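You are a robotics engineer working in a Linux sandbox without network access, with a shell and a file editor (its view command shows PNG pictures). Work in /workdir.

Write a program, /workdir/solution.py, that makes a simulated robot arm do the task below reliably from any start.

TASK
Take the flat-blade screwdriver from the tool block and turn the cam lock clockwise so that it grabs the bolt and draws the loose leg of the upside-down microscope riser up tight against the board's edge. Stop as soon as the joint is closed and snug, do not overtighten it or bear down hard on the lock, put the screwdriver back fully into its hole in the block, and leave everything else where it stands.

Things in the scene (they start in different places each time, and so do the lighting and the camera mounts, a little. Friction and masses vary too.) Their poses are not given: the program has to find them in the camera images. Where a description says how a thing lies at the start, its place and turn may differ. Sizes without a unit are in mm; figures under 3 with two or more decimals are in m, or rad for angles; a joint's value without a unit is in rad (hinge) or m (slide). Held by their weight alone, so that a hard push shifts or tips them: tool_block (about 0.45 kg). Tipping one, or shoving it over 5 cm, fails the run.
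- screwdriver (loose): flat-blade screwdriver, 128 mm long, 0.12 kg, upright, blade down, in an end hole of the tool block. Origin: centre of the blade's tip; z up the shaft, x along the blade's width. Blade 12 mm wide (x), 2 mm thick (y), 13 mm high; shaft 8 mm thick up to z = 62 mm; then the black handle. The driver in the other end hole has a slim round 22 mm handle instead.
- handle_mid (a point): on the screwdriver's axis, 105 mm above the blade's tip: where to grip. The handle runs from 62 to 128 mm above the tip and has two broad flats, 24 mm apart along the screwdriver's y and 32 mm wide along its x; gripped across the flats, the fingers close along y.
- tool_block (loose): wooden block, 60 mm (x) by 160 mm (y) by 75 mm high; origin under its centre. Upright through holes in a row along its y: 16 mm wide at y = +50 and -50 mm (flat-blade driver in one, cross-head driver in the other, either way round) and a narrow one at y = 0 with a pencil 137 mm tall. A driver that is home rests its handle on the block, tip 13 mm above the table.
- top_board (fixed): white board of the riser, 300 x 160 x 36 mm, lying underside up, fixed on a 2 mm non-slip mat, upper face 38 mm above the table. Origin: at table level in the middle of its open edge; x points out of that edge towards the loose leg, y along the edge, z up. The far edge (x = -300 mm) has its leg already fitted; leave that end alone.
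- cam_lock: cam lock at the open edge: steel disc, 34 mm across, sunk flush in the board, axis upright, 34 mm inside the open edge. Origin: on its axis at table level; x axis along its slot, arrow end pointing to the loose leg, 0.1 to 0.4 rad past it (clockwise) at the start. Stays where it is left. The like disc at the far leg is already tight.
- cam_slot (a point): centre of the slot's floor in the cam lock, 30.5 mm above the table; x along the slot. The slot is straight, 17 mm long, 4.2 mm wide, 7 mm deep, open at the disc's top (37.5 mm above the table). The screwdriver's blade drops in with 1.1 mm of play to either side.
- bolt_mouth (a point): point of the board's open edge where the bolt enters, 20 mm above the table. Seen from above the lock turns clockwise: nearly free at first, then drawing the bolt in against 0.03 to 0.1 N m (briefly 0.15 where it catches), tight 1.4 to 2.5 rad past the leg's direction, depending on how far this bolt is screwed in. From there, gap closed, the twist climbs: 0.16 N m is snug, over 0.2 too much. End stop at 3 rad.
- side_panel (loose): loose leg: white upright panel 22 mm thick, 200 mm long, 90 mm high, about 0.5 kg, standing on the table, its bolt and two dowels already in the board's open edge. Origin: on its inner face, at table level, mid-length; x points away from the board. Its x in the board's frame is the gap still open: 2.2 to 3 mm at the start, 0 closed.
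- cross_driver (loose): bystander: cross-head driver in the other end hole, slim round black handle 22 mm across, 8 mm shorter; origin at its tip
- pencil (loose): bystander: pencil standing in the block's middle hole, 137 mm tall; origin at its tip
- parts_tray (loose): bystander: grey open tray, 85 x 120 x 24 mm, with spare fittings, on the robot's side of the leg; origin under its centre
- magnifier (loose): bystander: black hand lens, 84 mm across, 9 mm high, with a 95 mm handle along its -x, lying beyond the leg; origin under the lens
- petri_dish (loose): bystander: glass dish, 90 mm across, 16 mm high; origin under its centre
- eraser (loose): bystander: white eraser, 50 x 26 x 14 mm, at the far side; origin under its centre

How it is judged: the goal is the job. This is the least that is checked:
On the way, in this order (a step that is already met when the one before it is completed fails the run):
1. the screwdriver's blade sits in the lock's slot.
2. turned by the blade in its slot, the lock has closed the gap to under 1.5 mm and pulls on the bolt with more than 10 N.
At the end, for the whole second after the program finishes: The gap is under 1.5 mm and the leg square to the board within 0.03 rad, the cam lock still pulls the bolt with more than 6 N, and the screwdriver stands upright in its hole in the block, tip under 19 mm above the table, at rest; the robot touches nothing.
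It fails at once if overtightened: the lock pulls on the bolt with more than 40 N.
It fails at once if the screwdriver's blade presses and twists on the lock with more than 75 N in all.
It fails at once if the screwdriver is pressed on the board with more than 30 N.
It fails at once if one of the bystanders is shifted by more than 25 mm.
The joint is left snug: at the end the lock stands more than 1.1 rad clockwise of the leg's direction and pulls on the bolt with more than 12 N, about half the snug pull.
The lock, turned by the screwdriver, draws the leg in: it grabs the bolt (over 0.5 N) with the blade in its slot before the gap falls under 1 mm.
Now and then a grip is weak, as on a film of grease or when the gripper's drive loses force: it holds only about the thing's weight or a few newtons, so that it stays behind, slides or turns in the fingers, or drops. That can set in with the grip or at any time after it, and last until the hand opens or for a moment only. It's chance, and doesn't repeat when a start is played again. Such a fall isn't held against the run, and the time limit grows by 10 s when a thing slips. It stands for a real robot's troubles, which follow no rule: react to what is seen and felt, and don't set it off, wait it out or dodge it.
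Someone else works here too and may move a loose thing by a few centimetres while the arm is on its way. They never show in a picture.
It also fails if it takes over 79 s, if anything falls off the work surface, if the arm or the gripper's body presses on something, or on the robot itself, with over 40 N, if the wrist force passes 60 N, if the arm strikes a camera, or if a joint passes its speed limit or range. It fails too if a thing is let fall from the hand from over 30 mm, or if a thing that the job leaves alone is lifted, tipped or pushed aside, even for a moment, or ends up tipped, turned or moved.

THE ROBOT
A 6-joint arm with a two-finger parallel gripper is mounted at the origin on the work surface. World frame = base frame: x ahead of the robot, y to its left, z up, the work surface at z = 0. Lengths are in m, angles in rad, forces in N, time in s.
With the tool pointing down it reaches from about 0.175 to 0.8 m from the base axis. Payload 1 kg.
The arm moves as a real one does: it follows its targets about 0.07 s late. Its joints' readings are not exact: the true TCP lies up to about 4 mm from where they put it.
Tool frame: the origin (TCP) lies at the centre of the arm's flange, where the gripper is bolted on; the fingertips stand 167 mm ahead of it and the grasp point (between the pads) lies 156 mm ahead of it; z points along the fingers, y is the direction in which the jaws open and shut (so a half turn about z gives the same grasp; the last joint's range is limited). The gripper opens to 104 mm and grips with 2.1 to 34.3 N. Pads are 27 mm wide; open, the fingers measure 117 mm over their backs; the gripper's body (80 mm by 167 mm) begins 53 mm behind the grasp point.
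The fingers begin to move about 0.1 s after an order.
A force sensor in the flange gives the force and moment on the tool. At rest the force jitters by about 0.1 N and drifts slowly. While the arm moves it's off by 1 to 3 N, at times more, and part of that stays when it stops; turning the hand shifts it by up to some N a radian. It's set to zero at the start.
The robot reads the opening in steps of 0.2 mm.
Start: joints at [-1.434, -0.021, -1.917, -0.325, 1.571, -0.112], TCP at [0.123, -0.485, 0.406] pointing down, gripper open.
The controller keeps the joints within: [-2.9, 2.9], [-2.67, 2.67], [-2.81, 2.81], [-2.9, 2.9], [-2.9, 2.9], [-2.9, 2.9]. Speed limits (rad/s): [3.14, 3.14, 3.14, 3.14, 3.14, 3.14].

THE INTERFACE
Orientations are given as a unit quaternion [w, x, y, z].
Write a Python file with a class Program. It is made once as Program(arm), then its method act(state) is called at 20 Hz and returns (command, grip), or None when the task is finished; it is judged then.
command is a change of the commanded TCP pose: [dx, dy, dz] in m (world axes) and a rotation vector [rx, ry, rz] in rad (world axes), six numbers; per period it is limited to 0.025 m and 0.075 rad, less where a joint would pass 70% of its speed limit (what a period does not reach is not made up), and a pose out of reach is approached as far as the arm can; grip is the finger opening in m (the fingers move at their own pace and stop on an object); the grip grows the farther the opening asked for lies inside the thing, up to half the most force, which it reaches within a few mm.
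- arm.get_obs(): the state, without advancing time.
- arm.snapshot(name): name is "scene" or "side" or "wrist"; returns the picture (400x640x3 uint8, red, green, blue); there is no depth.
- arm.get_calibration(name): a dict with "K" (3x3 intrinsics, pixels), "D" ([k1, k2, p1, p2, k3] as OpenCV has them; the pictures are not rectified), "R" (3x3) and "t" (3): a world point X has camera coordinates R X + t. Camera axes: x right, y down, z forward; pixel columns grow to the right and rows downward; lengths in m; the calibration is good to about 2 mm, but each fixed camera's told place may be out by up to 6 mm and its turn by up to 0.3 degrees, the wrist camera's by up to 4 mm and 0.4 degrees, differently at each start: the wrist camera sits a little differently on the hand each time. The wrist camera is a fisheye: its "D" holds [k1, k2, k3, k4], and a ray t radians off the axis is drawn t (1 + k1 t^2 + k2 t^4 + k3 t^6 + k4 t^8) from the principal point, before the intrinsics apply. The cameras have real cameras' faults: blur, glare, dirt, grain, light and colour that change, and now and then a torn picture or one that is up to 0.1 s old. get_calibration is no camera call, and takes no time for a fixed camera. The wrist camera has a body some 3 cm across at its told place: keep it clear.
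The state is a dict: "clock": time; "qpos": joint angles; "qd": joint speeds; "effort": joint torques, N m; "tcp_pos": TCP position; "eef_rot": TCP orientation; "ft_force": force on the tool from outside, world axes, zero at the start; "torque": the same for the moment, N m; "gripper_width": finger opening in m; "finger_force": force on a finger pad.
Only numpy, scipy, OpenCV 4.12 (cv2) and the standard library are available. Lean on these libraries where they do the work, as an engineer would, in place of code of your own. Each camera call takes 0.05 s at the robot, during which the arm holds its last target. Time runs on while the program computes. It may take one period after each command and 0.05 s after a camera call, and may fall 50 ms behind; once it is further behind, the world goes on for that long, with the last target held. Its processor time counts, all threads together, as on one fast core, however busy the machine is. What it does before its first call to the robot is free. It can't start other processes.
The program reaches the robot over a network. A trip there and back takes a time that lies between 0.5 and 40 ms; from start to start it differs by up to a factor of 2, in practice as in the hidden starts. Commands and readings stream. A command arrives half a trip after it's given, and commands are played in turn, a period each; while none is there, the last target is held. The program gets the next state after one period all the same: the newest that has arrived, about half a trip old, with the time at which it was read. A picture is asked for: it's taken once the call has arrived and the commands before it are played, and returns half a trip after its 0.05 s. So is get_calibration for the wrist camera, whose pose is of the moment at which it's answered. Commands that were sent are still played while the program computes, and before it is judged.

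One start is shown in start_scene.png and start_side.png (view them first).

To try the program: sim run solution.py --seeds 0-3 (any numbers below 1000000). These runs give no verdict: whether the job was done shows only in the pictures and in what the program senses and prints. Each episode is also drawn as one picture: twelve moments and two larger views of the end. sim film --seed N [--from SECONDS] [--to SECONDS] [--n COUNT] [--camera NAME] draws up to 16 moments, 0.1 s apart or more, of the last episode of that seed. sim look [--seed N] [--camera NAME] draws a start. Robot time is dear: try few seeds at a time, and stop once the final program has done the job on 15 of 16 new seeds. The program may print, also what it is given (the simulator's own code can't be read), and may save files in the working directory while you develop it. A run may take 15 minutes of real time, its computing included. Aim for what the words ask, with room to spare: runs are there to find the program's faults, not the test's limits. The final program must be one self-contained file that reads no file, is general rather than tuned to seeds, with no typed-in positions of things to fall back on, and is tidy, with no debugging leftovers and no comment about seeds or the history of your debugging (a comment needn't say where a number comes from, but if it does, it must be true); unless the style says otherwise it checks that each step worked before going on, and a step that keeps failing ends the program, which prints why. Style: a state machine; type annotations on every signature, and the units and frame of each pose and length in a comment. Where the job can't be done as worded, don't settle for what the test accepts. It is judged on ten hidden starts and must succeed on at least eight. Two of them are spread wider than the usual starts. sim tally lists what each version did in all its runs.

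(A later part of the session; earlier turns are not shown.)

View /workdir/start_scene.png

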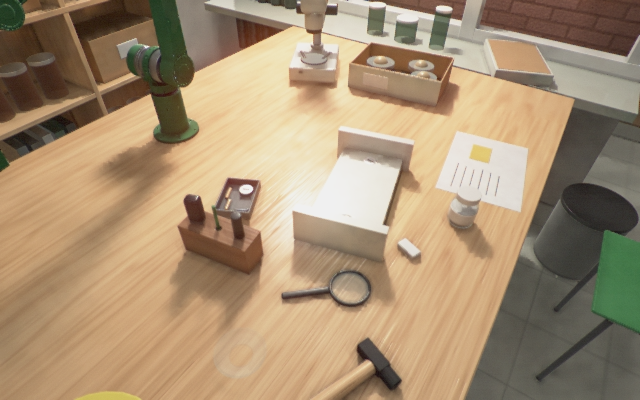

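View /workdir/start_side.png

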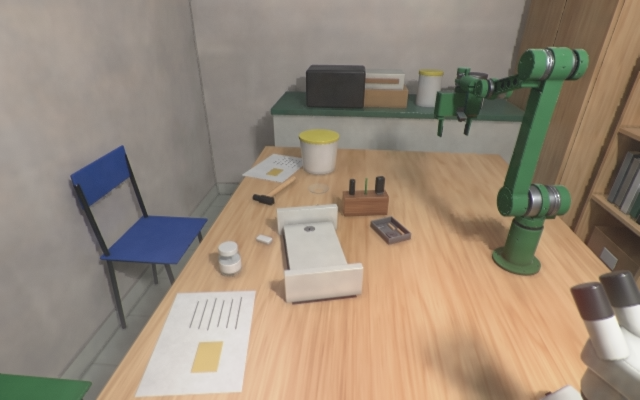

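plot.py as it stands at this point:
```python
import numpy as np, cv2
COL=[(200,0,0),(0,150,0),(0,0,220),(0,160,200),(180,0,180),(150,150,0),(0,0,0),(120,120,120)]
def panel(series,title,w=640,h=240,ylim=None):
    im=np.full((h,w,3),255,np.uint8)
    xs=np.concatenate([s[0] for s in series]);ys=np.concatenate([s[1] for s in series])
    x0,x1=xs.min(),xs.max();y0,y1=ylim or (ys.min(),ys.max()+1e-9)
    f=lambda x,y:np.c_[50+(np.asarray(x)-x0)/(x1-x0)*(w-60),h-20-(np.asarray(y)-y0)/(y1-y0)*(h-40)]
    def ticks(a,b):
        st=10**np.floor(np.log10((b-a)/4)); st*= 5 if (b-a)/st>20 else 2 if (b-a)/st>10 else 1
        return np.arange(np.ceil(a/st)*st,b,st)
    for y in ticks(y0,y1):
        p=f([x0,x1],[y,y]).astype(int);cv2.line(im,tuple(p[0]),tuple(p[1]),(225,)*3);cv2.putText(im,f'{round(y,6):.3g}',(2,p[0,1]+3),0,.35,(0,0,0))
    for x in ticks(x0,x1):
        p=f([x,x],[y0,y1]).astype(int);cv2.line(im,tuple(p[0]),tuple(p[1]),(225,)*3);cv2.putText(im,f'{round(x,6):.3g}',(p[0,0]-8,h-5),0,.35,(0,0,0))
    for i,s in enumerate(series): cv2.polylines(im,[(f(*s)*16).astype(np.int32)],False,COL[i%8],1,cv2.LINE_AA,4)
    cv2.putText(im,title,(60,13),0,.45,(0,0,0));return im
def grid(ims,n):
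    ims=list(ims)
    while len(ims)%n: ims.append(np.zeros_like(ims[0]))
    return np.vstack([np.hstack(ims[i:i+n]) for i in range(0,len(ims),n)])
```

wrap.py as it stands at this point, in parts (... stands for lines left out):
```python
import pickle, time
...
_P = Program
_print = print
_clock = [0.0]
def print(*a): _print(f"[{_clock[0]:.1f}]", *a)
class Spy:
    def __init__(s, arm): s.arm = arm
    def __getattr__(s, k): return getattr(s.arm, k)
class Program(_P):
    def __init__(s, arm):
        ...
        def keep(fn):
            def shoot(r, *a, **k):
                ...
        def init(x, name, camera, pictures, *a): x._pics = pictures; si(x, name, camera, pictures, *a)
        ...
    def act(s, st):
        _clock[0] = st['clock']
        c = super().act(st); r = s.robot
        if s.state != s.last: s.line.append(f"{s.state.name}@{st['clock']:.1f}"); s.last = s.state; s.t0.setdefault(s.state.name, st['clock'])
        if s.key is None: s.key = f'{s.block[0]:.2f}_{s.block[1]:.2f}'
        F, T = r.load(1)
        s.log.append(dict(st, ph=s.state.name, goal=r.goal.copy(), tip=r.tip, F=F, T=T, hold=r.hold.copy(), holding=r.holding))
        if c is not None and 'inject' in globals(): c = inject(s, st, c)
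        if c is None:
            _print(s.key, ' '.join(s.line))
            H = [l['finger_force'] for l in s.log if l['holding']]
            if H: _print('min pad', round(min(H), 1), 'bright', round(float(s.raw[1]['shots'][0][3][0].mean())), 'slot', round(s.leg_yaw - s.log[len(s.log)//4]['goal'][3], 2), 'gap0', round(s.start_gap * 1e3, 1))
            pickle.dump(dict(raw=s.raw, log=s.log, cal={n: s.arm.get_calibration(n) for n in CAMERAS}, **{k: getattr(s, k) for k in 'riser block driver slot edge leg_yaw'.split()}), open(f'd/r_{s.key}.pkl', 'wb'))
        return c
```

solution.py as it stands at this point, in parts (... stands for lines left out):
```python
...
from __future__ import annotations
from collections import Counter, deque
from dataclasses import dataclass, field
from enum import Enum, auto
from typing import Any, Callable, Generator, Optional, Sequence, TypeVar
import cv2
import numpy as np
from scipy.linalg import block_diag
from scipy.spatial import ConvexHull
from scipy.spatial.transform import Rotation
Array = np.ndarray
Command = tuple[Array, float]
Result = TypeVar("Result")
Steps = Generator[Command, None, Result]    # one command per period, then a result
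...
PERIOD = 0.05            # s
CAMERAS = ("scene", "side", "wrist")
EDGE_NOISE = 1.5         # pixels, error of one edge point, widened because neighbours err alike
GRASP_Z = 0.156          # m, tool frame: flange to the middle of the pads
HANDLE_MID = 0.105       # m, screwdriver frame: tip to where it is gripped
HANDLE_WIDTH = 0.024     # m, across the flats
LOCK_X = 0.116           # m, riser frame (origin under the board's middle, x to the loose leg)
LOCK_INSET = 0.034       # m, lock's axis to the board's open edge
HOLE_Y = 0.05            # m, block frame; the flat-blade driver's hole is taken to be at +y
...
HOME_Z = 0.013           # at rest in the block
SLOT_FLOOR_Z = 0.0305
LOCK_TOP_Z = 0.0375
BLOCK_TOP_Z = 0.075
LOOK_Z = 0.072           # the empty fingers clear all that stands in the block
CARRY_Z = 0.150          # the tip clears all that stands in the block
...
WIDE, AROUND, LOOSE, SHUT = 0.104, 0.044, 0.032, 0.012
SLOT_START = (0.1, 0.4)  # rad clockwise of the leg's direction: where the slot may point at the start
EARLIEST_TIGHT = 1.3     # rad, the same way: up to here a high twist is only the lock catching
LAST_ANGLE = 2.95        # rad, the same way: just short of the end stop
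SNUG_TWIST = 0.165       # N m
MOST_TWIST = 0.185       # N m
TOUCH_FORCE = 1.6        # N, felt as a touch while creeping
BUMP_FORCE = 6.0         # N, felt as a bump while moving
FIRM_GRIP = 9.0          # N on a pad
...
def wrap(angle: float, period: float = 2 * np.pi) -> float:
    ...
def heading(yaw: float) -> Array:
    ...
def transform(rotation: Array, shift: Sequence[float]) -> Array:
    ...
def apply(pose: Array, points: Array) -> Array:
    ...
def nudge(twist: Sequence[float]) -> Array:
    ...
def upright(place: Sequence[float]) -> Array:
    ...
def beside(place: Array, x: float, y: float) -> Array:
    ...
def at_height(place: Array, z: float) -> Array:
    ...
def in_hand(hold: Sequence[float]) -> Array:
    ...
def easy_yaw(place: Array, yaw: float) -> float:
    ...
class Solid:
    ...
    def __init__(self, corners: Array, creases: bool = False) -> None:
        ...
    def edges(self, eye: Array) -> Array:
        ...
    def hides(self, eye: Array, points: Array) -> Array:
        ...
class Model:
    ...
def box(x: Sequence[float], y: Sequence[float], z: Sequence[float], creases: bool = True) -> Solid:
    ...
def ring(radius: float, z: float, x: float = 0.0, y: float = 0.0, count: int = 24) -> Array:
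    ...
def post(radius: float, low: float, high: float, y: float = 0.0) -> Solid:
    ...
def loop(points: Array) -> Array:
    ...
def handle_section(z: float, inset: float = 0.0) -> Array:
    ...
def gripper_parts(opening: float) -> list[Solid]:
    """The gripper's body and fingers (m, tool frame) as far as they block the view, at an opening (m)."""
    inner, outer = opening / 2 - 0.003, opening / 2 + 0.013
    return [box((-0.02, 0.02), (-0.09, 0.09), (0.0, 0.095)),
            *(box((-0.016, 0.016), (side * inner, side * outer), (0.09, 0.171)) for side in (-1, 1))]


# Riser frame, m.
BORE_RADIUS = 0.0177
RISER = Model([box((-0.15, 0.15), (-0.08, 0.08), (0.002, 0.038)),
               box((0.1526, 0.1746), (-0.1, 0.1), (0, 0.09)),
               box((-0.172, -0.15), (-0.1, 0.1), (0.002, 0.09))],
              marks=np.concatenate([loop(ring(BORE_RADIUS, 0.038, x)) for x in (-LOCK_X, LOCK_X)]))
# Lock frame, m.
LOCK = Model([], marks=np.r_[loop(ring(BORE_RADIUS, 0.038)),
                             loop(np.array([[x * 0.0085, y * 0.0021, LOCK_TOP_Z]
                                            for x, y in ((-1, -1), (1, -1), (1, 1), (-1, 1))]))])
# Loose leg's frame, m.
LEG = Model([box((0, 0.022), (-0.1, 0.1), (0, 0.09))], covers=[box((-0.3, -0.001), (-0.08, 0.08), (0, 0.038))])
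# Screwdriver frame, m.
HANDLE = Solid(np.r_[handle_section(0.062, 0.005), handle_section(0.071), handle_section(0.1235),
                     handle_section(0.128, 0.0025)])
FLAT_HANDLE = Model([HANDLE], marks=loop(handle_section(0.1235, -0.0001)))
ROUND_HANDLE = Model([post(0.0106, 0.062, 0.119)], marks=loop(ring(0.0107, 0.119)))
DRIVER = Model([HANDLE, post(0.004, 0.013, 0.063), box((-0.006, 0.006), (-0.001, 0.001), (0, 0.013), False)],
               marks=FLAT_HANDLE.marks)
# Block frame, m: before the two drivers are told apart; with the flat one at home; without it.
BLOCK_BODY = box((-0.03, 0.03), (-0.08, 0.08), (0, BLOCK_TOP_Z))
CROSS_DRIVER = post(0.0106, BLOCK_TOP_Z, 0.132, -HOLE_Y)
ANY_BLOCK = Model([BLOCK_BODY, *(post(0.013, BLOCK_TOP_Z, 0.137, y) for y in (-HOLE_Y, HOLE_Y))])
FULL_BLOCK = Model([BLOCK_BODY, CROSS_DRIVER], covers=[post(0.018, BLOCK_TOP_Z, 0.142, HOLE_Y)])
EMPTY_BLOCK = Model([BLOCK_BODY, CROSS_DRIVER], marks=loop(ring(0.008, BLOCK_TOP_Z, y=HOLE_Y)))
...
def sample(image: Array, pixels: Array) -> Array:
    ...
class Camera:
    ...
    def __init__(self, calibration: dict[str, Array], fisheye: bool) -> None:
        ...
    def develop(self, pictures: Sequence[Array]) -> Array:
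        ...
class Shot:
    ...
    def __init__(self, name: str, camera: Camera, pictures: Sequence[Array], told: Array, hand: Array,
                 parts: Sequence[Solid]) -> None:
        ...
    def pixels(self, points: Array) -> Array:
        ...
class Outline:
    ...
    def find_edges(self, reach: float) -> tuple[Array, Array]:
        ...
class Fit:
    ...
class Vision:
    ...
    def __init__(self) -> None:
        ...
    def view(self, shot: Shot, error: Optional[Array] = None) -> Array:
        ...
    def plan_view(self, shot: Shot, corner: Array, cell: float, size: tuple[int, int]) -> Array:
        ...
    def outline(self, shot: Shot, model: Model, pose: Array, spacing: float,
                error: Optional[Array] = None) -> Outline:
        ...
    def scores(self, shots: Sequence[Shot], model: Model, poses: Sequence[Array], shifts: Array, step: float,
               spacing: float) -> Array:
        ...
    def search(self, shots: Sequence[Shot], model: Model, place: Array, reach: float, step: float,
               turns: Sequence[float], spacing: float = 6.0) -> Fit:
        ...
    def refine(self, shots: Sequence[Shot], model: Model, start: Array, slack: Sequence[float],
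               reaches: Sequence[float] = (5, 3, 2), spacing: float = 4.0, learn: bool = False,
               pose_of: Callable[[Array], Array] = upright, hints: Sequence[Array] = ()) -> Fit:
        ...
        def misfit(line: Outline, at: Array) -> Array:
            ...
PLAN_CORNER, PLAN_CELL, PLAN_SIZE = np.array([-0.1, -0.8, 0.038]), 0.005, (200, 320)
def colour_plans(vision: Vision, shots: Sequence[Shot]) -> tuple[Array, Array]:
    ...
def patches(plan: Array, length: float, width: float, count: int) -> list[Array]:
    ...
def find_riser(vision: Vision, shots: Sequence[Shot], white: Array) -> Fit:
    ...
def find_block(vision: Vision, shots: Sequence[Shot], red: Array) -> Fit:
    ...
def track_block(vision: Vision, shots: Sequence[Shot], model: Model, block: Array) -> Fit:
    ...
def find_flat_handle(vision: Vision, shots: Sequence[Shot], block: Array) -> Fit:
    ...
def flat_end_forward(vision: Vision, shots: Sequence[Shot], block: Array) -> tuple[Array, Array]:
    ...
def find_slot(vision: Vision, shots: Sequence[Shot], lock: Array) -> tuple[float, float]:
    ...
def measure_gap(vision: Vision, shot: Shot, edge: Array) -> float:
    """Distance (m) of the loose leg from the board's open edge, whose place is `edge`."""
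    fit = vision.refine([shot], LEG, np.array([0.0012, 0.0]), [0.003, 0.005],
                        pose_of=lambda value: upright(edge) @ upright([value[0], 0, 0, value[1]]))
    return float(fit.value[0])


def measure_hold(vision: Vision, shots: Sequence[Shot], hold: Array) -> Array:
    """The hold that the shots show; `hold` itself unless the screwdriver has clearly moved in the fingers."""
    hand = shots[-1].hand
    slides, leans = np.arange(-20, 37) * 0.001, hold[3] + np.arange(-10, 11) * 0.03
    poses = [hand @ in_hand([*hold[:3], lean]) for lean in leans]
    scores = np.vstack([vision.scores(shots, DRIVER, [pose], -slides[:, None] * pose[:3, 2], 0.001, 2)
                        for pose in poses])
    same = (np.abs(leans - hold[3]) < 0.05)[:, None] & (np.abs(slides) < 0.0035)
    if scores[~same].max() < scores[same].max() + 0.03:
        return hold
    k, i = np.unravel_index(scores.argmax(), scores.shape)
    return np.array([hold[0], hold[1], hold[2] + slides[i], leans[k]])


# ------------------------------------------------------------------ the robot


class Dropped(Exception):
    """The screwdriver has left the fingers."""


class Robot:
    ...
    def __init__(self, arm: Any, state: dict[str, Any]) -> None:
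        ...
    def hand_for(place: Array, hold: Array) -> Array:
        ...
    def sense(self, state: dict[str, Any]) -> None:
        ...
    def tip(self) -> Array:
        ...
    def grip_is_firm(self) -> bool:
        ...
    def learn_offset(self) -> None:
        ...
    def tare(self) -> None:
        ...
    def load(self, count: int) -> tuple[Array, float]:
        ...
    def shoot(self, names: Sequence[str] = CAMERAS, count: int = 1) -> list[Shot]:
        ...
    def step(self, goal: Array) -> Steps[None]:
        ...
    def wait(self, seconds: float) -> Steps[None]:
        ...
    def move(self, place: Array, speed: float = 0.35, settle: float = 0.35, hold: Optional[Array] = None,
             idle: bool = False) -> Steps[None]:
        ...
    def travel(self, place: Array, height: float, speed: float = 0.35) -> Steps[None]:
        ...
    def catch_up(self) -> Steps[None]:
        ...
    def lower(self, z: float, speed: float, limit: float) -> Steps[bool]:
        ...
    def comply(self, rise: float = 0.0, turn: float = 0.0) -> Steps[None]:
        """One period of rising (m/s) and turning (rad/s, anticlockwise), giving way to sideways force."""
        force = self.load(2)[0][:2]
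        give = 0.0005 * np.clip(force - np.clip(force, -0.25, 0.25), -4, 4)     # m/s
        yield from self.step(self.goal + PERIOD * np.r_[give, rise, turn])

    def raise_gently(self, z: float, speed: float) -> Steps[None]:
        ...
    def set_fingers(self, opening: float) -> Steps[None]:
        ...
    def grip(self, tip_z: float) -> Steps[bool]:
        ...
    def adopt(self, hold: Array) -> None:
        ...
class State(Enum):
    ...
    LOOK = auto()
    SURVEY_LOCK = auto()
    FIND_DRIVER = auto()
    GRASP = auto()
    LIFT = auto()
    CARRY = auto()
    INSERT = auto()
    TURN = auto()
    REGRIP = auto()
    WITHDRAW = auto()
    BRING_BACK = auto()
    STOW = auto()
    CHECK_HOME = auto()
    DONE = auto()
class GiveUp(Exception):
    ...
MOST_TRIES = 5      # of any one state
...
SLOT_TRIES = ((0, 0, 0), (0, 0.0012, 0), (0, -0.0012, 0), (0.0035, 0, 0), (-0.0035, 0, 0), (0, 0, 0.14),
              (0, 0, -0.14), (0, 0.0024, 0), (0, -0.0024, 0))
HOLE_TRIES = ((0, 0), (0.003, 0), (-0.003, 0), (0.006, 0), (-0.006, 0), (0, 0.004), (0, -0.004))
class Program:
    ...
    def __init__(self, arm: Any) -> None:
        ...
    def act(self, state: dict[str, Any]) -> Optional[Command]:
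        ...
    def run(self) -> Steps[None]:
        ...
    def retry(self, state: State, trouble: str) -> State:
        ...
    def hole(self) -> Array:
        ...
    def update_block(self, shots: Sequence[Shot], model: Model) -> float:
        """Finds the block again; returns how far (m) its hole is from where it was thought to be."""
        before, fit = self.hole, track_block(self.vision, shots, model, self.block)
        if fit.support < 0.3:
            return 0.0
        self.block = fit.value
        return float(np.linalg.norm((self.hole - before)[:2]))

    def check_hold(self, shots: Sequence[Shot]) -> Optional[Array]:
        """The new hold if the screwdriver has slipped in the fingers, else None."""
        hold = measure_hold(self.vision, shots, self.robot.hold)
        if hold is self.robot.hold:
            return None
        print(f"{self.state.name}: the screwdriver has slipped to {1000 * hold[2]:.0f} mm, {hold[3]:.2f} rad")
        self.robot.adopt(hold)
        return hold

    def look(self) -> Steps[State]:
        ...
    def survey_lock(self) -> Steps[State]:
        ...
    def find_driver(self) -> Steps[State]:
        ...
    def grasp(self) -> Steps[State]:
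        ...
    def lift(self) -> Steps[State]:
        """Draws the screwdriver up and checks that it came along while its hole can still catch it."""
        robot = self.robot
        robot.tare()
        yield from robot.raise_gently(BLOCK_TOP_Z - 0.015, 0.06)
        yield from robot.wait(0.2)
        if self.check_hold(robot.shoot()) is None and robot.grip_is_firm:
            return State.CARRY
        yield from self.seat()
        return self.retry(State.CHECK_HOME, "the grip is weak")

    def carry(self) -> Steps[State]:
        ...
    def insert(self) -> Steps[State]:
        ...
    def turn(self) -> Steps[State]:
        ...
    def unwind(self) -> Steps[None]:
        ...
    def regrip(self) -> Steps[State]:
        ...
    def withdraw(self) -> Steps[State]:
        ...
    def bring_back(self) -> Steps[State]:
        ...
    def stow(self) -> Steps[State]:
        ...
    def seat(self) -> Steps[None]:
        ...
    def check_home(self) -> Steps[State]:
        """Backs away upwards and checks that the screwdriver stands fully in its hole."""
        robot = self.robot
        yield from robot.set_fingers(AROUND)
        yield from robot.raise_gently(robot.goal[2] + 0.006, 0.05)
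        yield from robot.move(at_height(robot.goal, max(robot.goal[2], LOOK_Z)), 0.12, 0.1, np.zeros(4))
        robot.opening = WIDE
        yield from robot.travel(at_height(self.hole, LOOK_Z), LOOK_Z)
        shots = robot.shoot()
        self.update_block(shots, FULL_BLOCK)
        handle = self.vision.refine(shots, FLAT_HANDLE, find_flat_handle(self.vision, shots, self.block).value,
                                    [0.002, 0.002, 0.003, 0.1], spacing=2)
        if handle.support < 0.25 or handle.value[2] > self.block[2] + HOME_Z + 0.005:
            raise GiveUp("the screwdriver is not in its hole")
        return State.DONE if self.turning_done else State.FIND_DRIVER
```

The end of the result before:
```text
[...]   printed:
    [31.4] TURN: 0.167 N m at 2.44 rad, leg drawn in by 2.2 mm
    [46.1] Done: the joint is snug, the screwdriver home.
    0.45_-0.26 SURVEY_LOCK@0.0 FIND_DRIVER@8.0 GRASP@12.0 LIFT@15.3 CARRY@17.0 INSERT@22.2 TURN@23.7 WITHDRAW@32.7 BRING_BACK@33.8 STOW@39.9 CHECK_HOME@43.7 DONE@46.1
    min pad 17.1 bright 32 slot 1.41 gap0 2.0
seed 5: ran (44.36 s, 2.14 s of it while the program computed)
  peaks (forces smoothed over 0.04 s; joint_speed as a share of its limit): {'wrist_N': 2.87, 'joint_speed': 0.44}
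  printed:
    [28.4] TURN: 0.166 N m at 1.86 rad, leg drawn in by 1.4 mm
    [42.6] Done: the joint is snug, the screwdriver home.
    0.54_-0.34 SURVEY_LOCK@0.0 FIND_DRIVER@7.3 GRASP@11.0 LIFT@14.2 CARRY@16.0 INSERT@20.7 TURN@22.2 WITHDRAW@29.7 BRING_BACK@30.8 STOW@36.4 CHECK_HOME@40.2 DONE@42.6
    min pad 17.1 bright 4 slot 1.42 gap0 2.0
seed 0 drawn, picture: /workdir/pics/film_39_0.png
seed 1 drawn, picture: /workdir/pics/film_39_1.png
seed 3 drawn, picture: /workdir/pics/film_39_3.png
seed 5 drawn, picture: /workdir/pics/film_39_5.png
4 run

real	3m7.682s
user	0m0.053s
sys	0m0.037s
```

```bash
cd /workdir; cat > dbg2.py <<'E'
from solution import *
from plot import *
import pickle,glob,time,sys
np.set_printoptions(precision=4,suppress=True,linewidth=200)
_c={}
def load(f):
    D=pickle.load(open(f,'rb'))
    for n in CAMERAS:
        if n not in _c: _c[n]=Camera(D['cal'][n],n=='wrist')
    return D
def shots(r):
    V=Vision(); V.error,V.covariance=r['err'],r['cov']
    return V,[Shot(n,_c[n],p,told,hand,gripper_parts(r['width'])) for n,told,hand,p in r['shots']]
def draw(V,shot,items,center=None,half=(110,80),z=3,err=None):
    I=shot.camera.develop([shot.image]) if 0 else shot.image
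    im=np.clip(255*(I[...,::-1]/np.percentile(I,99.5))**(.7 if I.mean()>20 else .45),0,255).astype(np.uint8)
    c=shot.pixels(apply(V.view(shot),np.array(center[:3],float))) if center is not None else np.array(im.shape[1::-1])/2
    o=c-half
    im=cv2.warpAffine(im,np.array([[z,0,-o[0]*z],[0,z,-o[1]*z]],float),(round(2*half[0]*z),round(2*half[1]*z)),flags=cv2.INTER_CUBIC)
    for i,(m,pose) in enumerate(items):
        for p in V.outline(shot,m,pose,3,err).pixels: cv2.circle(im,tuple(((p-o)*z*16).astype(int)),14,[(0,0,255),(0,255,0),(255,200,0)][i%3],-1,cv2.LINE_AA,4)
    return im
E
cat > t8.py <<'E'
from dbg2 import *
P=[]
for f in sys.argv[1:] or sorted(glob.glob('d/r_*')):
    D=load(f); L=D['log']; g=lambda k:np.array([s[k] for s in L]); t=g('clock'); ph=g('ph'); F=g('F'); G=g('goal')
    m=ph=='TURN'; a=D['leg_yaw']-G[:,3]
    if m.any(): P.append(panel([(a[m],g('T')[m]),(a[m],np.convolve(g('T'),np.ones(6)/6,'same')[m])],f+' twist',450,260))
    else: P.append(np.zeros((260,450,3),np.uint8))
    m=t>t[ph=='GRASP'][0]
    P.append(panel([(t[m],F[m,k]) for k in range(3)],'F',700,260,(-6,6)))
    e=(g('tip')-G[:,:3])*1e3
    P.append(panel([(t[m],e[m,k]) for k in range(2)]+[(t[m],G[m,2]*25)]+[(t[m],np.clip((G[m,k]-D['slot'][k])*1e3,-4,4)) for k in (0,1)],'tip err xy, z, drift xy',700,260,(-4,4)))
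cv2.imwrite('m.png',np.vstack([np.hstack(P[i:i+3]) for i in range(0,len(P),3)]))
E
cat > t9.py <<'E'
from dbg2 import *
I=[]
for f in sys.argv[1:] or sorted(glob.glob('d/r_*')):
    D=load(f); print(f)
    for r in D['raw']:
        if r['ph'] in('LIFT','CARRY','WITHDRAW','BRING_BACK'):
            V,S=shots(r); hand=S[-1].hand; hold=r['hold']
            slides, leans = np.arange(-20, 37) * 0.001, hold[3] + np.arange(-10, 11) * 0.03
            poses = [hand @ in_hand([*hold[:3], lean]) for lean in leans]
            sc=[np.vstack([V.scores([s], DRIVER, [p], -slides[:, None] * p[:3, 2], 0.001, 2) for p in poses]) for s in S]; sc.append(np.mean(sc,0))
            o=[]
            for x in sc:
                k,i=np.unravel_index(x.argmax(),x.shape); o.append(f'({slides[i]*1e3:3.0f} {leans[k]:5.2f} {x.max():.2f} nom {x[10,20]:.2f})')
            print(f"  {r['ph']:10s}",*o,np.round(hold[2]*1e3,1))
            if r['ph']=='LIFT':
              for x in S: I.append(draw(V,x,[(DRIVER,hand@in_hand(hold))],apply(hand,np.array([0,0,.19])),*(((75,100),2) if x.name=='wrist' else ((37.5,50),4))))
cv2.imwrite('m2.png',grid(I,6))
E
python3 t8.py; python3 t9.py
```

View /workdir/m.png

View /workdir/m2.png

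View /workdir/pics/film_39_0.png

```text
d/r_0.44_-0.22.pkl
  LIFT       (  2 -0.09 0.34 nom 0.16) ( -4  0.03 0.45 nom 0.42) (-16 -0.21 0.36 nom 0.16) (  3 -0.03 0.30 nom 0.25) -0.1
  CARRY      (  3  0.06 0.57 nom 0.55) (  3 -0.09 0.37 nom 0.30) (  3  0.00 0.31 nom 0.05) (  3  0.00 0.38 nom 0.30) -0.1
  WITHDRAW   (  3 -0.06 0.40 nom 0.28) (  1  0.03 0.38 nom 0.35) (  1  0.03 0.33 nom 0.25) (  1  0.03 0.34 nom 0.30) -0.1
  BRING_BACK (  2 -0.03 0.43 nom 0.39) (  1  0.00 0.47 nom 0.46) (  2  0.00 0.44 nom 0.37) (  2  0.00 0.44 nom 0.41) -0.1
  BRING_BACK (  3  0.00 0.51 nom 0.49) (  2  0.00 0.62 nom 0.62) (  2  0.00 0.41 nom 0.34) (  2  0.00 0.52 nom 0.48) -0.1
d/r_0.45_-0.26.pkl
  LIFT       (  0 -0.03 0.38 nom 0.38) ( -7  0.00 0.48 nom 0.42) ( -3  0.00 0.41 nom 0.29) ( -3  0.00 0.41 nom 0.36) -0.0
  CARRY      (  1  0.03 0.63 nom 0.62) (  2  0.00 0.37 nom 0.36) (-16 -0.18 0.44 nom 0.41) (  0  0.00 0.47 nom 0.47) -0.0
  WITHDRAW   (  2 -0.03 0.52 nom 0.46) (  3  0.03 0.48 nom 0.46) (-19 -0.24 0.48 nom 0.45) (  0 -0.03 0.48 nom 0.46) -0.0
  BRING_BACK (  0 -0.03 0.56 nom 0.54) ( -3  0.00 0.64 nom 0.62) (  0  0.00 0.50 nom 0.50) (  0  0.00 0.56 nom 0.56) -0.0
  BRING_BACK ( -1  0.00 0.52 nom 0.51) ( -2  0.00 0.59 nom 0.58) ( -3  0.00 0.44 nom 0.38) ( -3  0.00 0.51 nom 0.49) -0.0
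d/r_0.47_-0.33.pkl
  LIFT       (  2 -0.12 0.35 nom 0.25) ( -7  0.00 0.41 nom 0.40) (-20 -0.21 0.37 nom 0.16) ( -1 -0.09 0.33 nom 0.27) -0.1
  LIFT       (  6 -0.15 0.39 nom 0.32) ( -2  0.03 0.41 nom 0.39) (-20 -0.21 0.39 nom 0.25) ( -1 -0.15 0.34 nom 0.32) -0.1
  CARRY      (  2  0.00 0.65 nom 0.64) ( 12  0.03 0.27 nom 0.14) (  0  0.00 0.39 nom 0.39) (  0  0.00 0.39 nom 0.39) -0.1
  WITHDRAW   (  0  0.03 0.48 nom 0.45) (  1  0.03 0.40 nom 0.39) (-20 -0.21 0.39 nom 0.33) (  0  0.00 0.39 nom 0.39) -0.1
  BRING_BACK (  0  0.00 0.57 nom 0.57) ( -3  0.00 0.41 nom 0.39) ( -2 -0.21 0.39 nom 0.36) (  0  0.00 0.44 nom 0.44) -0.1
  BRING_BACK (  2  0.00 0.32 nom 0.31) ( -1  0.00 0.53 nom 0.52) ( -2 -0.24 0.39 nom 0.31) (  0  0.00 0.38 nom 0.38) -0.1
d/r_0.54_-0.34.pkl
  LIFT       (  4 -0.15 0.32 nom 0.30) (  0  0.06 0.44 nom 0.41) (-14 -0.27 0.33 nom 0.14) (  0  0.00 0.28 nom 0.28) -0.1
  CARRY      (  3  0.00 0.65 nom 0.64) (  9  0.09 0.36 nom 0.24) (  2  0.00 0.32 nom 0.32) (  0  0.03 0.41 nom 0.40) -0.1
  WITHDRAW   (  3  0.00 0.59 nom 0.57) (  6  0.00 0.51 nom 0.49) (-13 -0.27 0.31 nom 0.22) (  1  0.00 0.44 nom 0.43) -0.1
  BRING_BACK (  1 -0.12 0.35 nom 0.28) (  3  0.03 0.57 nom 0.55) (  0  0.00 0.41 nom 0.41) (  1  0.00 0.41 nom 0.41) -0.1
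  BRING_BACK (  2  0.00 0.49 nom 0.47) (  3  0.03 0.62 nom 0.56) (-13 -0.27 0.33 nom 0.32) (  1  0.00 0.45 nom 0.45) -0.1
```

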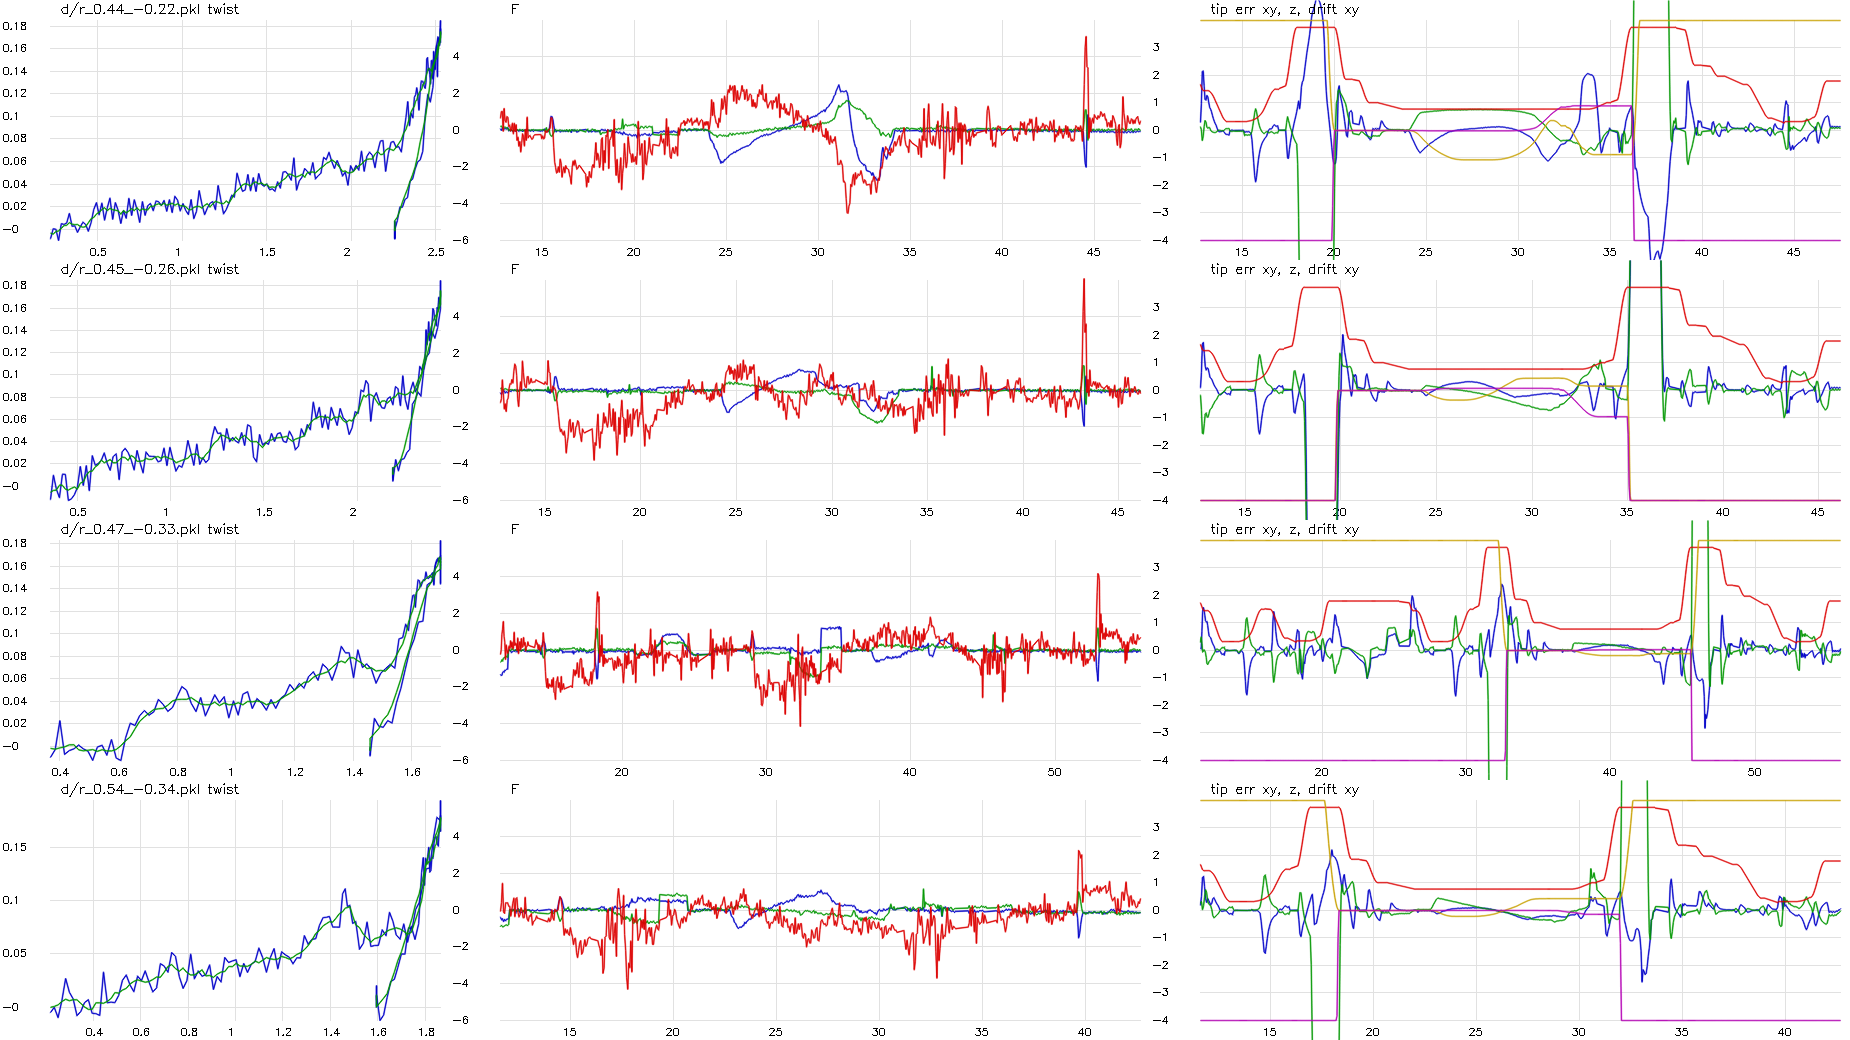

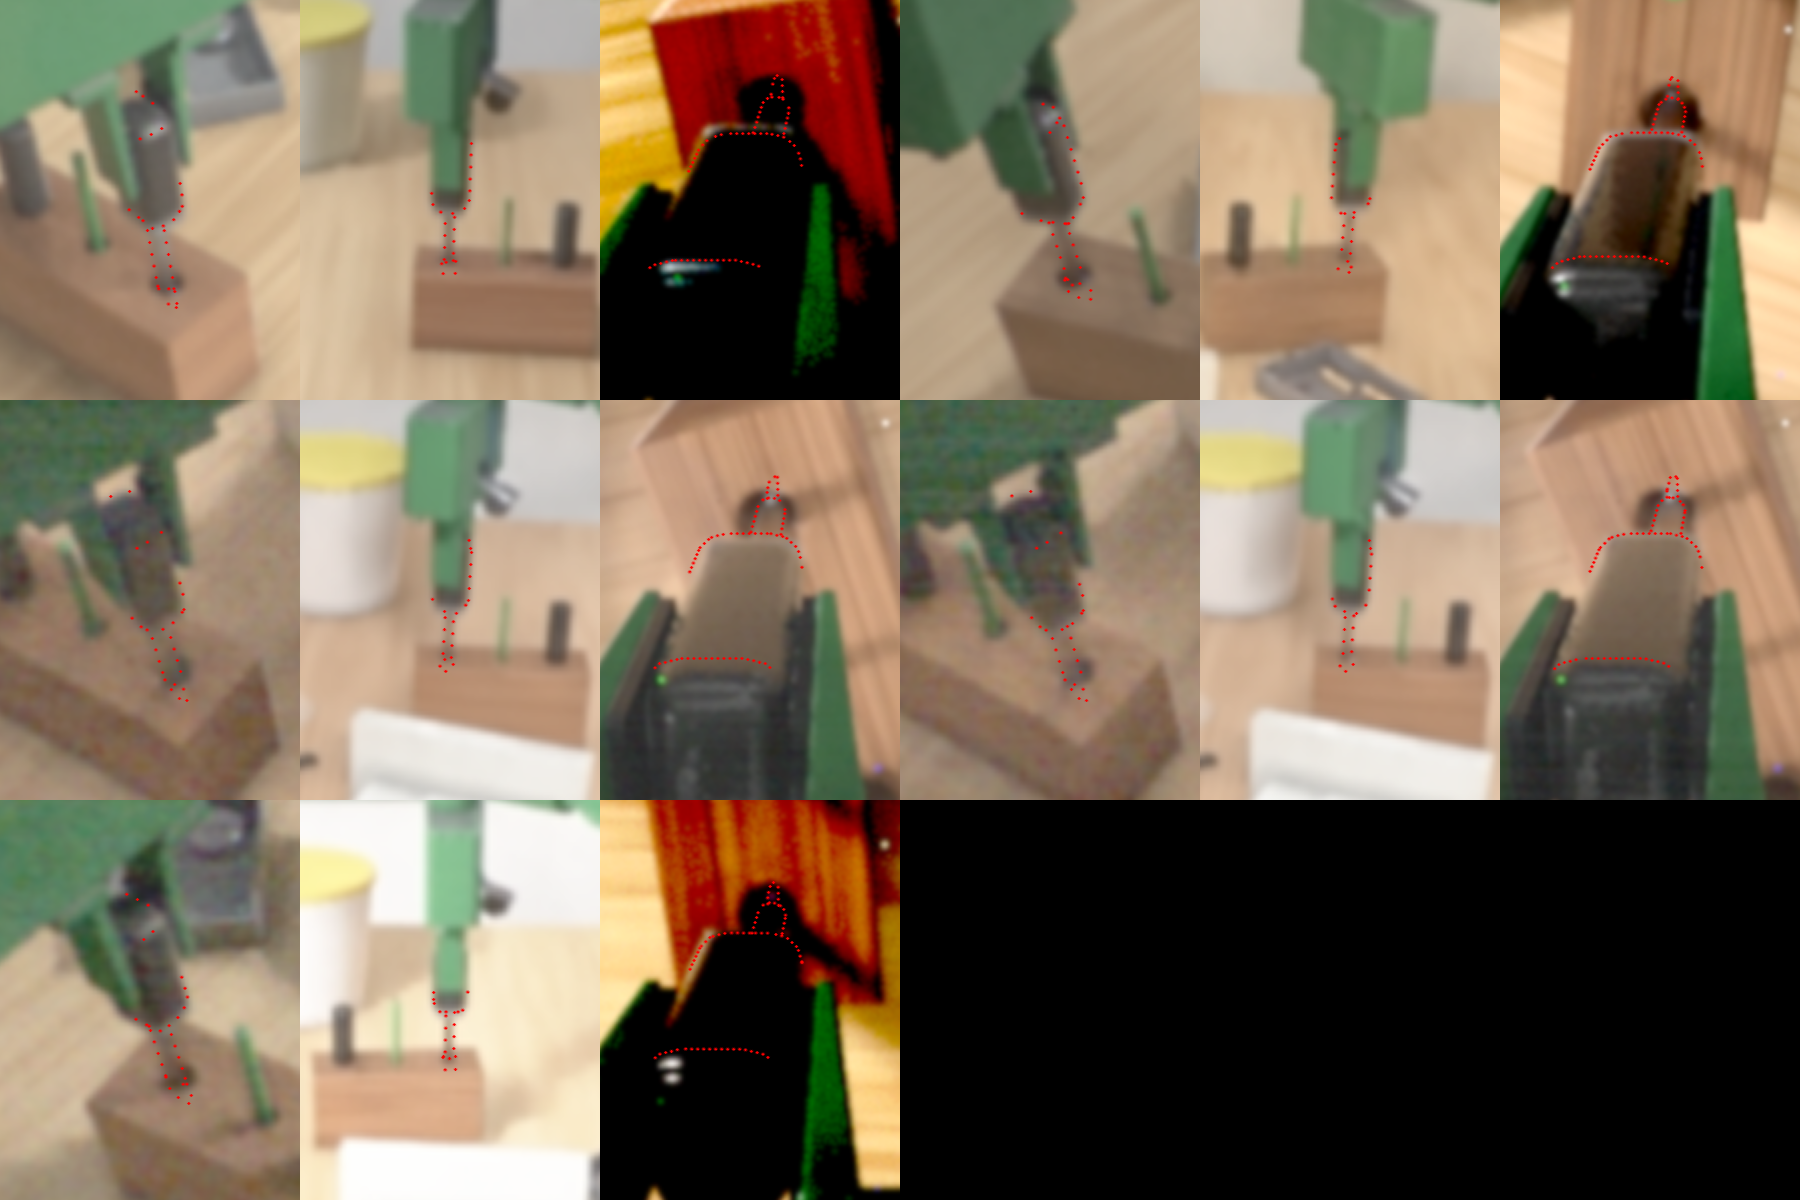

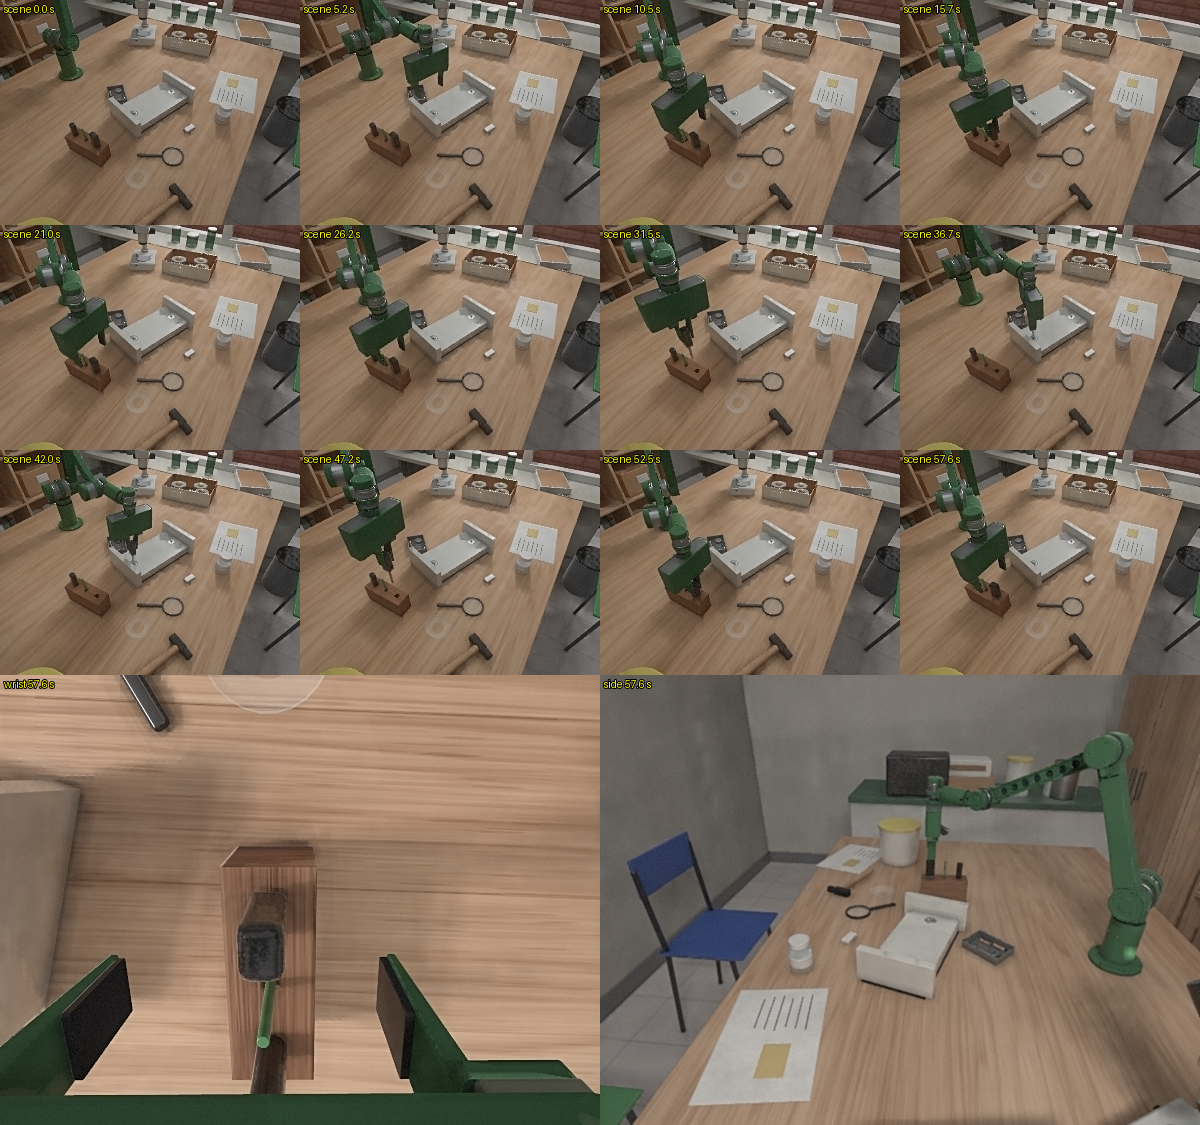

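```bash
cd /workdir; python3 - <<'E'
s=open('solution.py').read()
i=s.index("def measure_hold"); j=s.index("# ------------------------------------------------------------------ the robot")
s=s[:i]+'''def measure_hold(vision: Vision, shots: Sequence[Shot], hold: Array, in_hole: bool = False) -> Array:
    """The hold that the shots show; `hold` itself unless the screwdriver has clearly moved in the fingers.

    in_hole: the blade is out of sight in the block, where the screwdriver can slide but hardly lean.
    """
    model = UPPER_DRIVER if in_hole else DRIVER
    slides = np.arange(-24, 41) * 0.001                                 # m
    leans = np.zeros(1) if in_hole else np.arange(-10, 11) * 0.03       # rad
    poses = [shots[-1].hand @ in_hand(hold + [0, 0, 0, lean]) for lean in leans]
    scores = np.vstack([vision.scores(shots, model, [pose], -slides[:, None] * pose[:3, 2], 0.001, 2)
                        for pose in poses])
    scores -= 0.15 * np.abs(leans)[:, None] + 1.0 * np.abs(slides)      # small slips are likelier
    same = (np.abs(leans) < 0.05)[:, None] & (np.abs(slides) < 0.0035)
    if scores[~same].max() < scores[same].max() + 0.025:
        return hold
    k, i = np.unravel_index(scores.argmax(), scores.shape)
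    return hold + [0, 0, slides[i], leans[k]]


'''+s[j:]
s=s.replace('''               marks=FLAT_HANDLE.marks)
''','''               marks=loop(handle_section(0.1243, 0.0002)))
UPPER_DRIVER = Model([HANDLE, post(0.004, 0.035, 0.063)], covers=[post(0.006, 0.02, 0.04)], marks=DRIVER.marks)
''')
s=s.replace("def check_hold(self, shots: Sequence[Shot]) ->","def check_hold(self, shots: Sequence[Shot], in_hole: bool = False) ->")
s=s.replace("measure_hold(self.vision, shots, self.robot.hold)","measure_hold(self.vision, shots, self.robot.hold, in_hole)")
s=s.replace("if self.check_hold(robot.shoot()) is None and","if self.check_hold(robot.shoot(), in_hole=True) is None and")
s=s.replace("give = 0.0005 *","give = 0.0009 *")
s=s.replace("""        return State.DONE if self.turning_done else State.FIND_DRIVER
""","""        self.driver = np.r_[handle.value[:3], self.hole[3] + wrap(handle.value[3] - self.hole[3], np.pi)]
        return State.DONE if self.turning_done else State.GRASP
""")
open('solution.py','w').write(s)
s=open('wrap.py').read()
s=s.replace("'slot', round(s.leg_yaw - s.log[len(s.log)//4]['goal'][3], 2)","'slot', [round(float(s.leg_yaw - l['goal'][3]), 2) for l in s.log if l['ph']=='INSERT'][:1]")
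open('wrap.py','w').write(s)
E
cat > t9.py <<'E'
from dbg2 import *
for f in sys.argv[1:] or sorted(glob.glob('d/r_*')):
    D=load(f); o=[]
    for r in D['raw']:
        if r['ph'] in('LIFT','CARRY','WITHDRAW','BRING_BACK'):
            V,S=shots(r); x=[]
            for d in ([0,0,0,0],[0,0,-.008,0],[0,0,-.02,0],[0,0,.01,0],[0,0,0,.12],[0,0,-.008,-.12]):
                if r['ph']=='LIFT' and d[3]: continue
                h=measure_hold(V,S,r['hold']+d,r['ph']=='LIFT'); x.append(f'({h[2]*1e3:3.0f} {h[3]:5.2f})')
            print(f,f"{r['ph']:10s}",*x)
E
python3 t9.py; cat solution.py wrap.py > dev.py; time sim run dev.py --seeds 20-27
```

```text
d/r_0.44_-0.22.pkl LIFT       ( -0  0.00) (  2  0.00) (  2  0.00) (  2  0.00)
d/r_0.44_-0.22.pkl CARRY      ( -0  0.00) (  4  0.00) (  3  0.00) (  3  0.00) (  3  0.00) (  4  0.00)
d/r_0.44_-0.22.pkl WITHDRAW   ( -0  0.00) ( -0  0.03) ( -0  0.03) (  3  0.00) (  2  0.00) ( -0  0.03)
d/r_0.44_-0.22.pkl BRING_BACK ( -0  0.00) (  2  0.00) (  2  0.00) (  2  0.00) (  2  0.00) (  2  0.00)
d/r_0.44_-0.22.pkl BRING_BACK ( -0  0.00) (  2  0.00) (  2  0.00) (  2  0.00) (  2  0.00) (  2  0.00)
d/r_0.45_-0.26.pkl LIFT       ( -0  0.00) ( -2  0.00) ( -2  0.00) (  1  0.00)
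d/r_0.45_-0.26.pkl CARRY      ( -0  0.00) ( -1  0.00) ( -1  0.00) (  1 -0.03) ( -1  0.00) ( -1  0.00)
d/r_0.45_-0.26.pkl WITHDRAW   ( -0  0.00) (  2  0.00) (  2  0.00) (  2  0.00) (  1 -0.03) (  2  0.00)
d/r_0.45_-0.26.pkl BRING_BACK ( -0  0.00) ( -2  0.00) ( -2  0.00) (  1  0.00) ( -0  0.00) ( -2  0.00)
d/r_0.45_-0.26.pkl BRING_BACK ( -0  0.00) ( -2  0.00) ( -2  0.00) ( -0 -0.03) ( -2  0.00) ( -2  0.00)
d/r_0.47_-0.33.pkl LIFT       ( -0  0.00) ( -8  0.00) ( -2  0.00) ( -0  0.00)
d/r_0.47_-0.33.pkl LIFT       ( -0  0.00) ( -1  0.00) ( -0  0.00) (  1  0.00)
d/r_0.47_-0.33.pkl CARRY      ( -0  0.00) ( -3  0.00) ( -1  0.03) (  1  0.00) (  1  0.00) ( -3  0.00)
d/r_0.47_-0.33.pkl WITHDRAW   ( -0  0.00) ( -0  0.00) (  1  0.00) (  2  0.00) (  1  0.00) ( -0  0.00)
d/r_0.47_-0.33.pkl BRING_BACK ( -0  0.00) ( -0  0.00) ( -0  0.00) (  1  0.00) ( -0  0.00) ( -0  0.00)
d/r_0.47_-0.33.pkl BRING_BACK ( -0  0.00) ( -0  0.00) ( -1  0.00) (  1  0.00) ( -0  0.00) ( -0  0.00)
d/r_0.54_-0.34.pkl LIFT       ( -0  0.00) (  1  0.00) ( -0  0.00) (  2  0.00)
d/r_0.54_-0.34.pkl CARRY      ( -0  0.00) (  1  0.00) (  1  0.00) (  2  0.00) (  1  0.03) (  1  0.00)
d/r_0.54_-0.34.pkl WITHDRAW   ( -0  0.00) ( -0  0.00) (  2  0.00) (  2  0.00) (  1  0.00) ( -0  0.00)
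d/r_0.54_-0.34.pkl BRING_BACK ( -0  0.00) (  1  0.00) (  1  0.00) (  2  0.00) (  1  0.00) (  1  0.00)
d/r_0.54_-0.34.pkl BRING_BACK ( -0  0.00) (  1  0.00) ( -0  0.00) (  2  0.00) (  1  0.00) (  1  0.00)
seed 20: ran (47.31 s, 2.17 s of it while the program computed)
  peaks (forces smoothed over 0.04 s; joint_speed as a share of its limit): {'wrist_N': 4.01, 'joint_speed': 0.44}
  printed:
    [31.3] TURN: 0.169 N m at 2.60 rad, leg drawn in by 2.0 mm
    [45.6] Done: the joint is snug, the screwdriver home.
    0.64_-0.25 SURVEY_LOCK@0.0 FIND_DRIVER@8.0 GRASP@11.8 LIFT@15.0 CARRY@16.8 INSERT@21.6 TURN@23.1 WITHDRAW@32.6 BRING_BACK@33.8 STOW@39.4 CHECK_HOME@43.1 DONE@45.6
    min pad 17.1 bright 4 slot [0.31] gap0 2.3
seed 21: ran (47.64 s, 2.04 s of it while the program computed)
  peaks (forces smoothed over 0.04 s; joint_speed as a share of its limit): {'wrist_N': 3.53, 'joint_speed': 0.46}
  printed:
    [32.0] TURN: 0.166 N m at 2.67 rad, leg drawn in by 2.1 mm
    [45.9] Done: the joint is snug, the screwdriver home.
    0.58_-0.26 SURVEY_LOCK@0.0 FIND_DRIVER@7.7 GRASP@11.2 LIFT@14.6 CARRY@16.4 INSERT@21.5 TURN@23.0 WITHDRAW@33.2 BRING_BACK@34.4 STOW@39.8 CHECK_HOME@43.5 DONE@45.9
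    min pad 17.1 bright 4 slot [0.18] gap0 2.1
seed 22: ran (46.32 s, 1.91 s of it while the program computed)
  peaks (forces smoothed over 0.04 s; joint_speed as a share of its limit): {'wrist_N': 4.5, 'joint_speed': 0.44}
  printed:
    [30.2] TURN: 0.167 N m at 2.20 rad, leg drawn in by 1.7 mm
    [44.6] Done: the joint is snug, the screwdriver home.
    0.45_-0.37 SURVEY_LOCK@0.0 FIND_DRIVER@7.8 GRASP@11.6 LIFT@14.8 CARRY@16.6 INSERT@21.5 TURN@23.0 WITHDRAW@31.4 BRING_BACK@32.6 STOW@38.4 CHECK_HOME@42.1 DONE@44.6
    min pad 17.1 bright 4 slot [0.21] gap0 3.1
seed 23: ran (46.13 s, 2.19 s of it while the program computed)
  peaks (forces smoothed over 0.04 s; joint_speed as a share of its limit): {'wrist_N': 2.43, 'joint_speed': 0.44}
  printed:
    [30.4] TURN: 0.165 N m at 2.23 rad, leg drawn in by 2.4 mm
    [44.4] Done: the joint is snug, the screwdriver home.
    0.51_-0.27 SURVEY_LOCK@0.0 FIND_DRIVER@7.9 GRASP@11.5 LIFT@14.9 CARRY@16.7 INSERT@21.6 TURN@23.1 WITHDRAW@31.6 BRING_BACK@32.8 STOW@38.2 CHECK_HOME@42.0 DONE@44.4
    min pad 17.1 bright 157 slot [0.28] gap0 1.9
seed 24: ran (49.04 s, 1.81 s of it while the program computed)
  peaks (forces smoothed over 0.04 s; joint_speed as a share of its limit): {'wrist_N': 3.14, 'joint_speed': 0.44}
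  printed:
    [32.0] TURN: 0.171 N m at 2.06 rad, leg drawn in by 1.6 mm
    [47.3] Done: the joint is snug, the screwdriver home.
    0.57_-0.38 SURVEY_LOCK@0.0 FIND_DRIVER@8.2 GRASP@12.7 LIFT@15.9 CARRY@17.7 INSERT@23.4 TURN@24.9 WITHDRAW@33.3 BRING_BACK@34.5 STOW@41.1 CHECK_HOME@44.9 DONE@47.3
    min pad 17.1 bright 125 slot [0.23] gap0 1.7
seed 25: ran (49.25 s, 2.04 s of it while the program computed)
  peaks (forces smoothed over 0.04 s; joint_speed as a share of its limit): {'wrist_N': 4.5, 'joint_speed': 0.44}
  printed:
    [32.8] TURN: 0.169 N m at 2.51 rad, leg drawn in by 1.3 mm
    [47.5] Done: the joint is snug, the screwdriver home.
    0.60_-0.30 SURVEY_LOCK@0.0 FIND_DRIVER@8.4 GRASP@12.6 LIFT@15.9 CARRY@17.7 INSERT@22.9 TURN@24.4 WITHDRAW@34.1 BRING_BACK@35.3 STOW@41.3 CHECK_HOME@45.1 DONE@47.5
    min pad 17.1 bright 49 slot [0.2] gap0 1.3
seed 26: ran (48.32 s, 2.04 s of it while the program computed)
  peaks (forces smoothed over 0.04 s; joint_speed as a share of its limit): {'wrist_N': 5.13, 'joint_speed': 0.44}
  printed:
    [32.0] TURN: 0.167 N m at 2.43 rad, leg drawn in by 1.9 mm
    [46.6] Done: the joint is snug, the screwdriver home.
    0.42_-0.30 SURVEY_LOCK@0.0 FIND_DRIVER@7.9 GRASP@12.1 LIFT@15.4 CARRY@17.2 INSERT@22.4 TURN@23.9 WITHDRAW@33.2 BRING_BACK@34.3 STOW@40.3 CHECK_HOME@44.1 DONE@46.6
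    min pad 17.1 bright 123 slot [0.19] gap0 1.8
seed 27: ran (49.77 s, 2.07 s of it while the program computed)
  peaks (forces smoothed over 0.04 s; joint_speed as a share of its limit): {'wrist_N': 3.73, 'joint_speed': 0.44}
  printed:
    [33.0] TURN: 0.169 N m at 2.51 rad, leg drawn in by 2.5 mm
    [48.0] Done: the joint is snug, the screwdriver home.
    0.50_-0.36 SURVEY_LOCK@0.0 FIND_DRIVER@8.1 GRASP@12.7 LIFT@16.0 CARRY@17.7 INSERT@23.3 TURN@24.8 WITHDRAW@34.2 BRING_BACK@35.4 STOW@41.7 CHECK_HOME@45.5 DONE@48.0
    min pad 17.1 bright 122 slot [0.29] gap0 2.4
seed 20 drawn, picture: /workdir/pics/film_47_20.png
seed 21 drawn, picture: /workdir/pics/film_47_21.png
seed 22 drawn, picture: /workdir/pics/film_47_22.png
seed 23 drawn, picture: /workdir/pics/film_47_23.png
seed 24 drawn, picture: /workdir/pics/film_47_24.png
seed 25 drawn, picture: /workdir/pics/film_47_25.png
seed 26 drawn, picture: /workdir/pics/film_47_26.png
seed 27 drawn, picture: /workdir/pics/film_47_27.png
8 run

real	5m7.537s
user	0m0.049s
sys	0m0.004s
```

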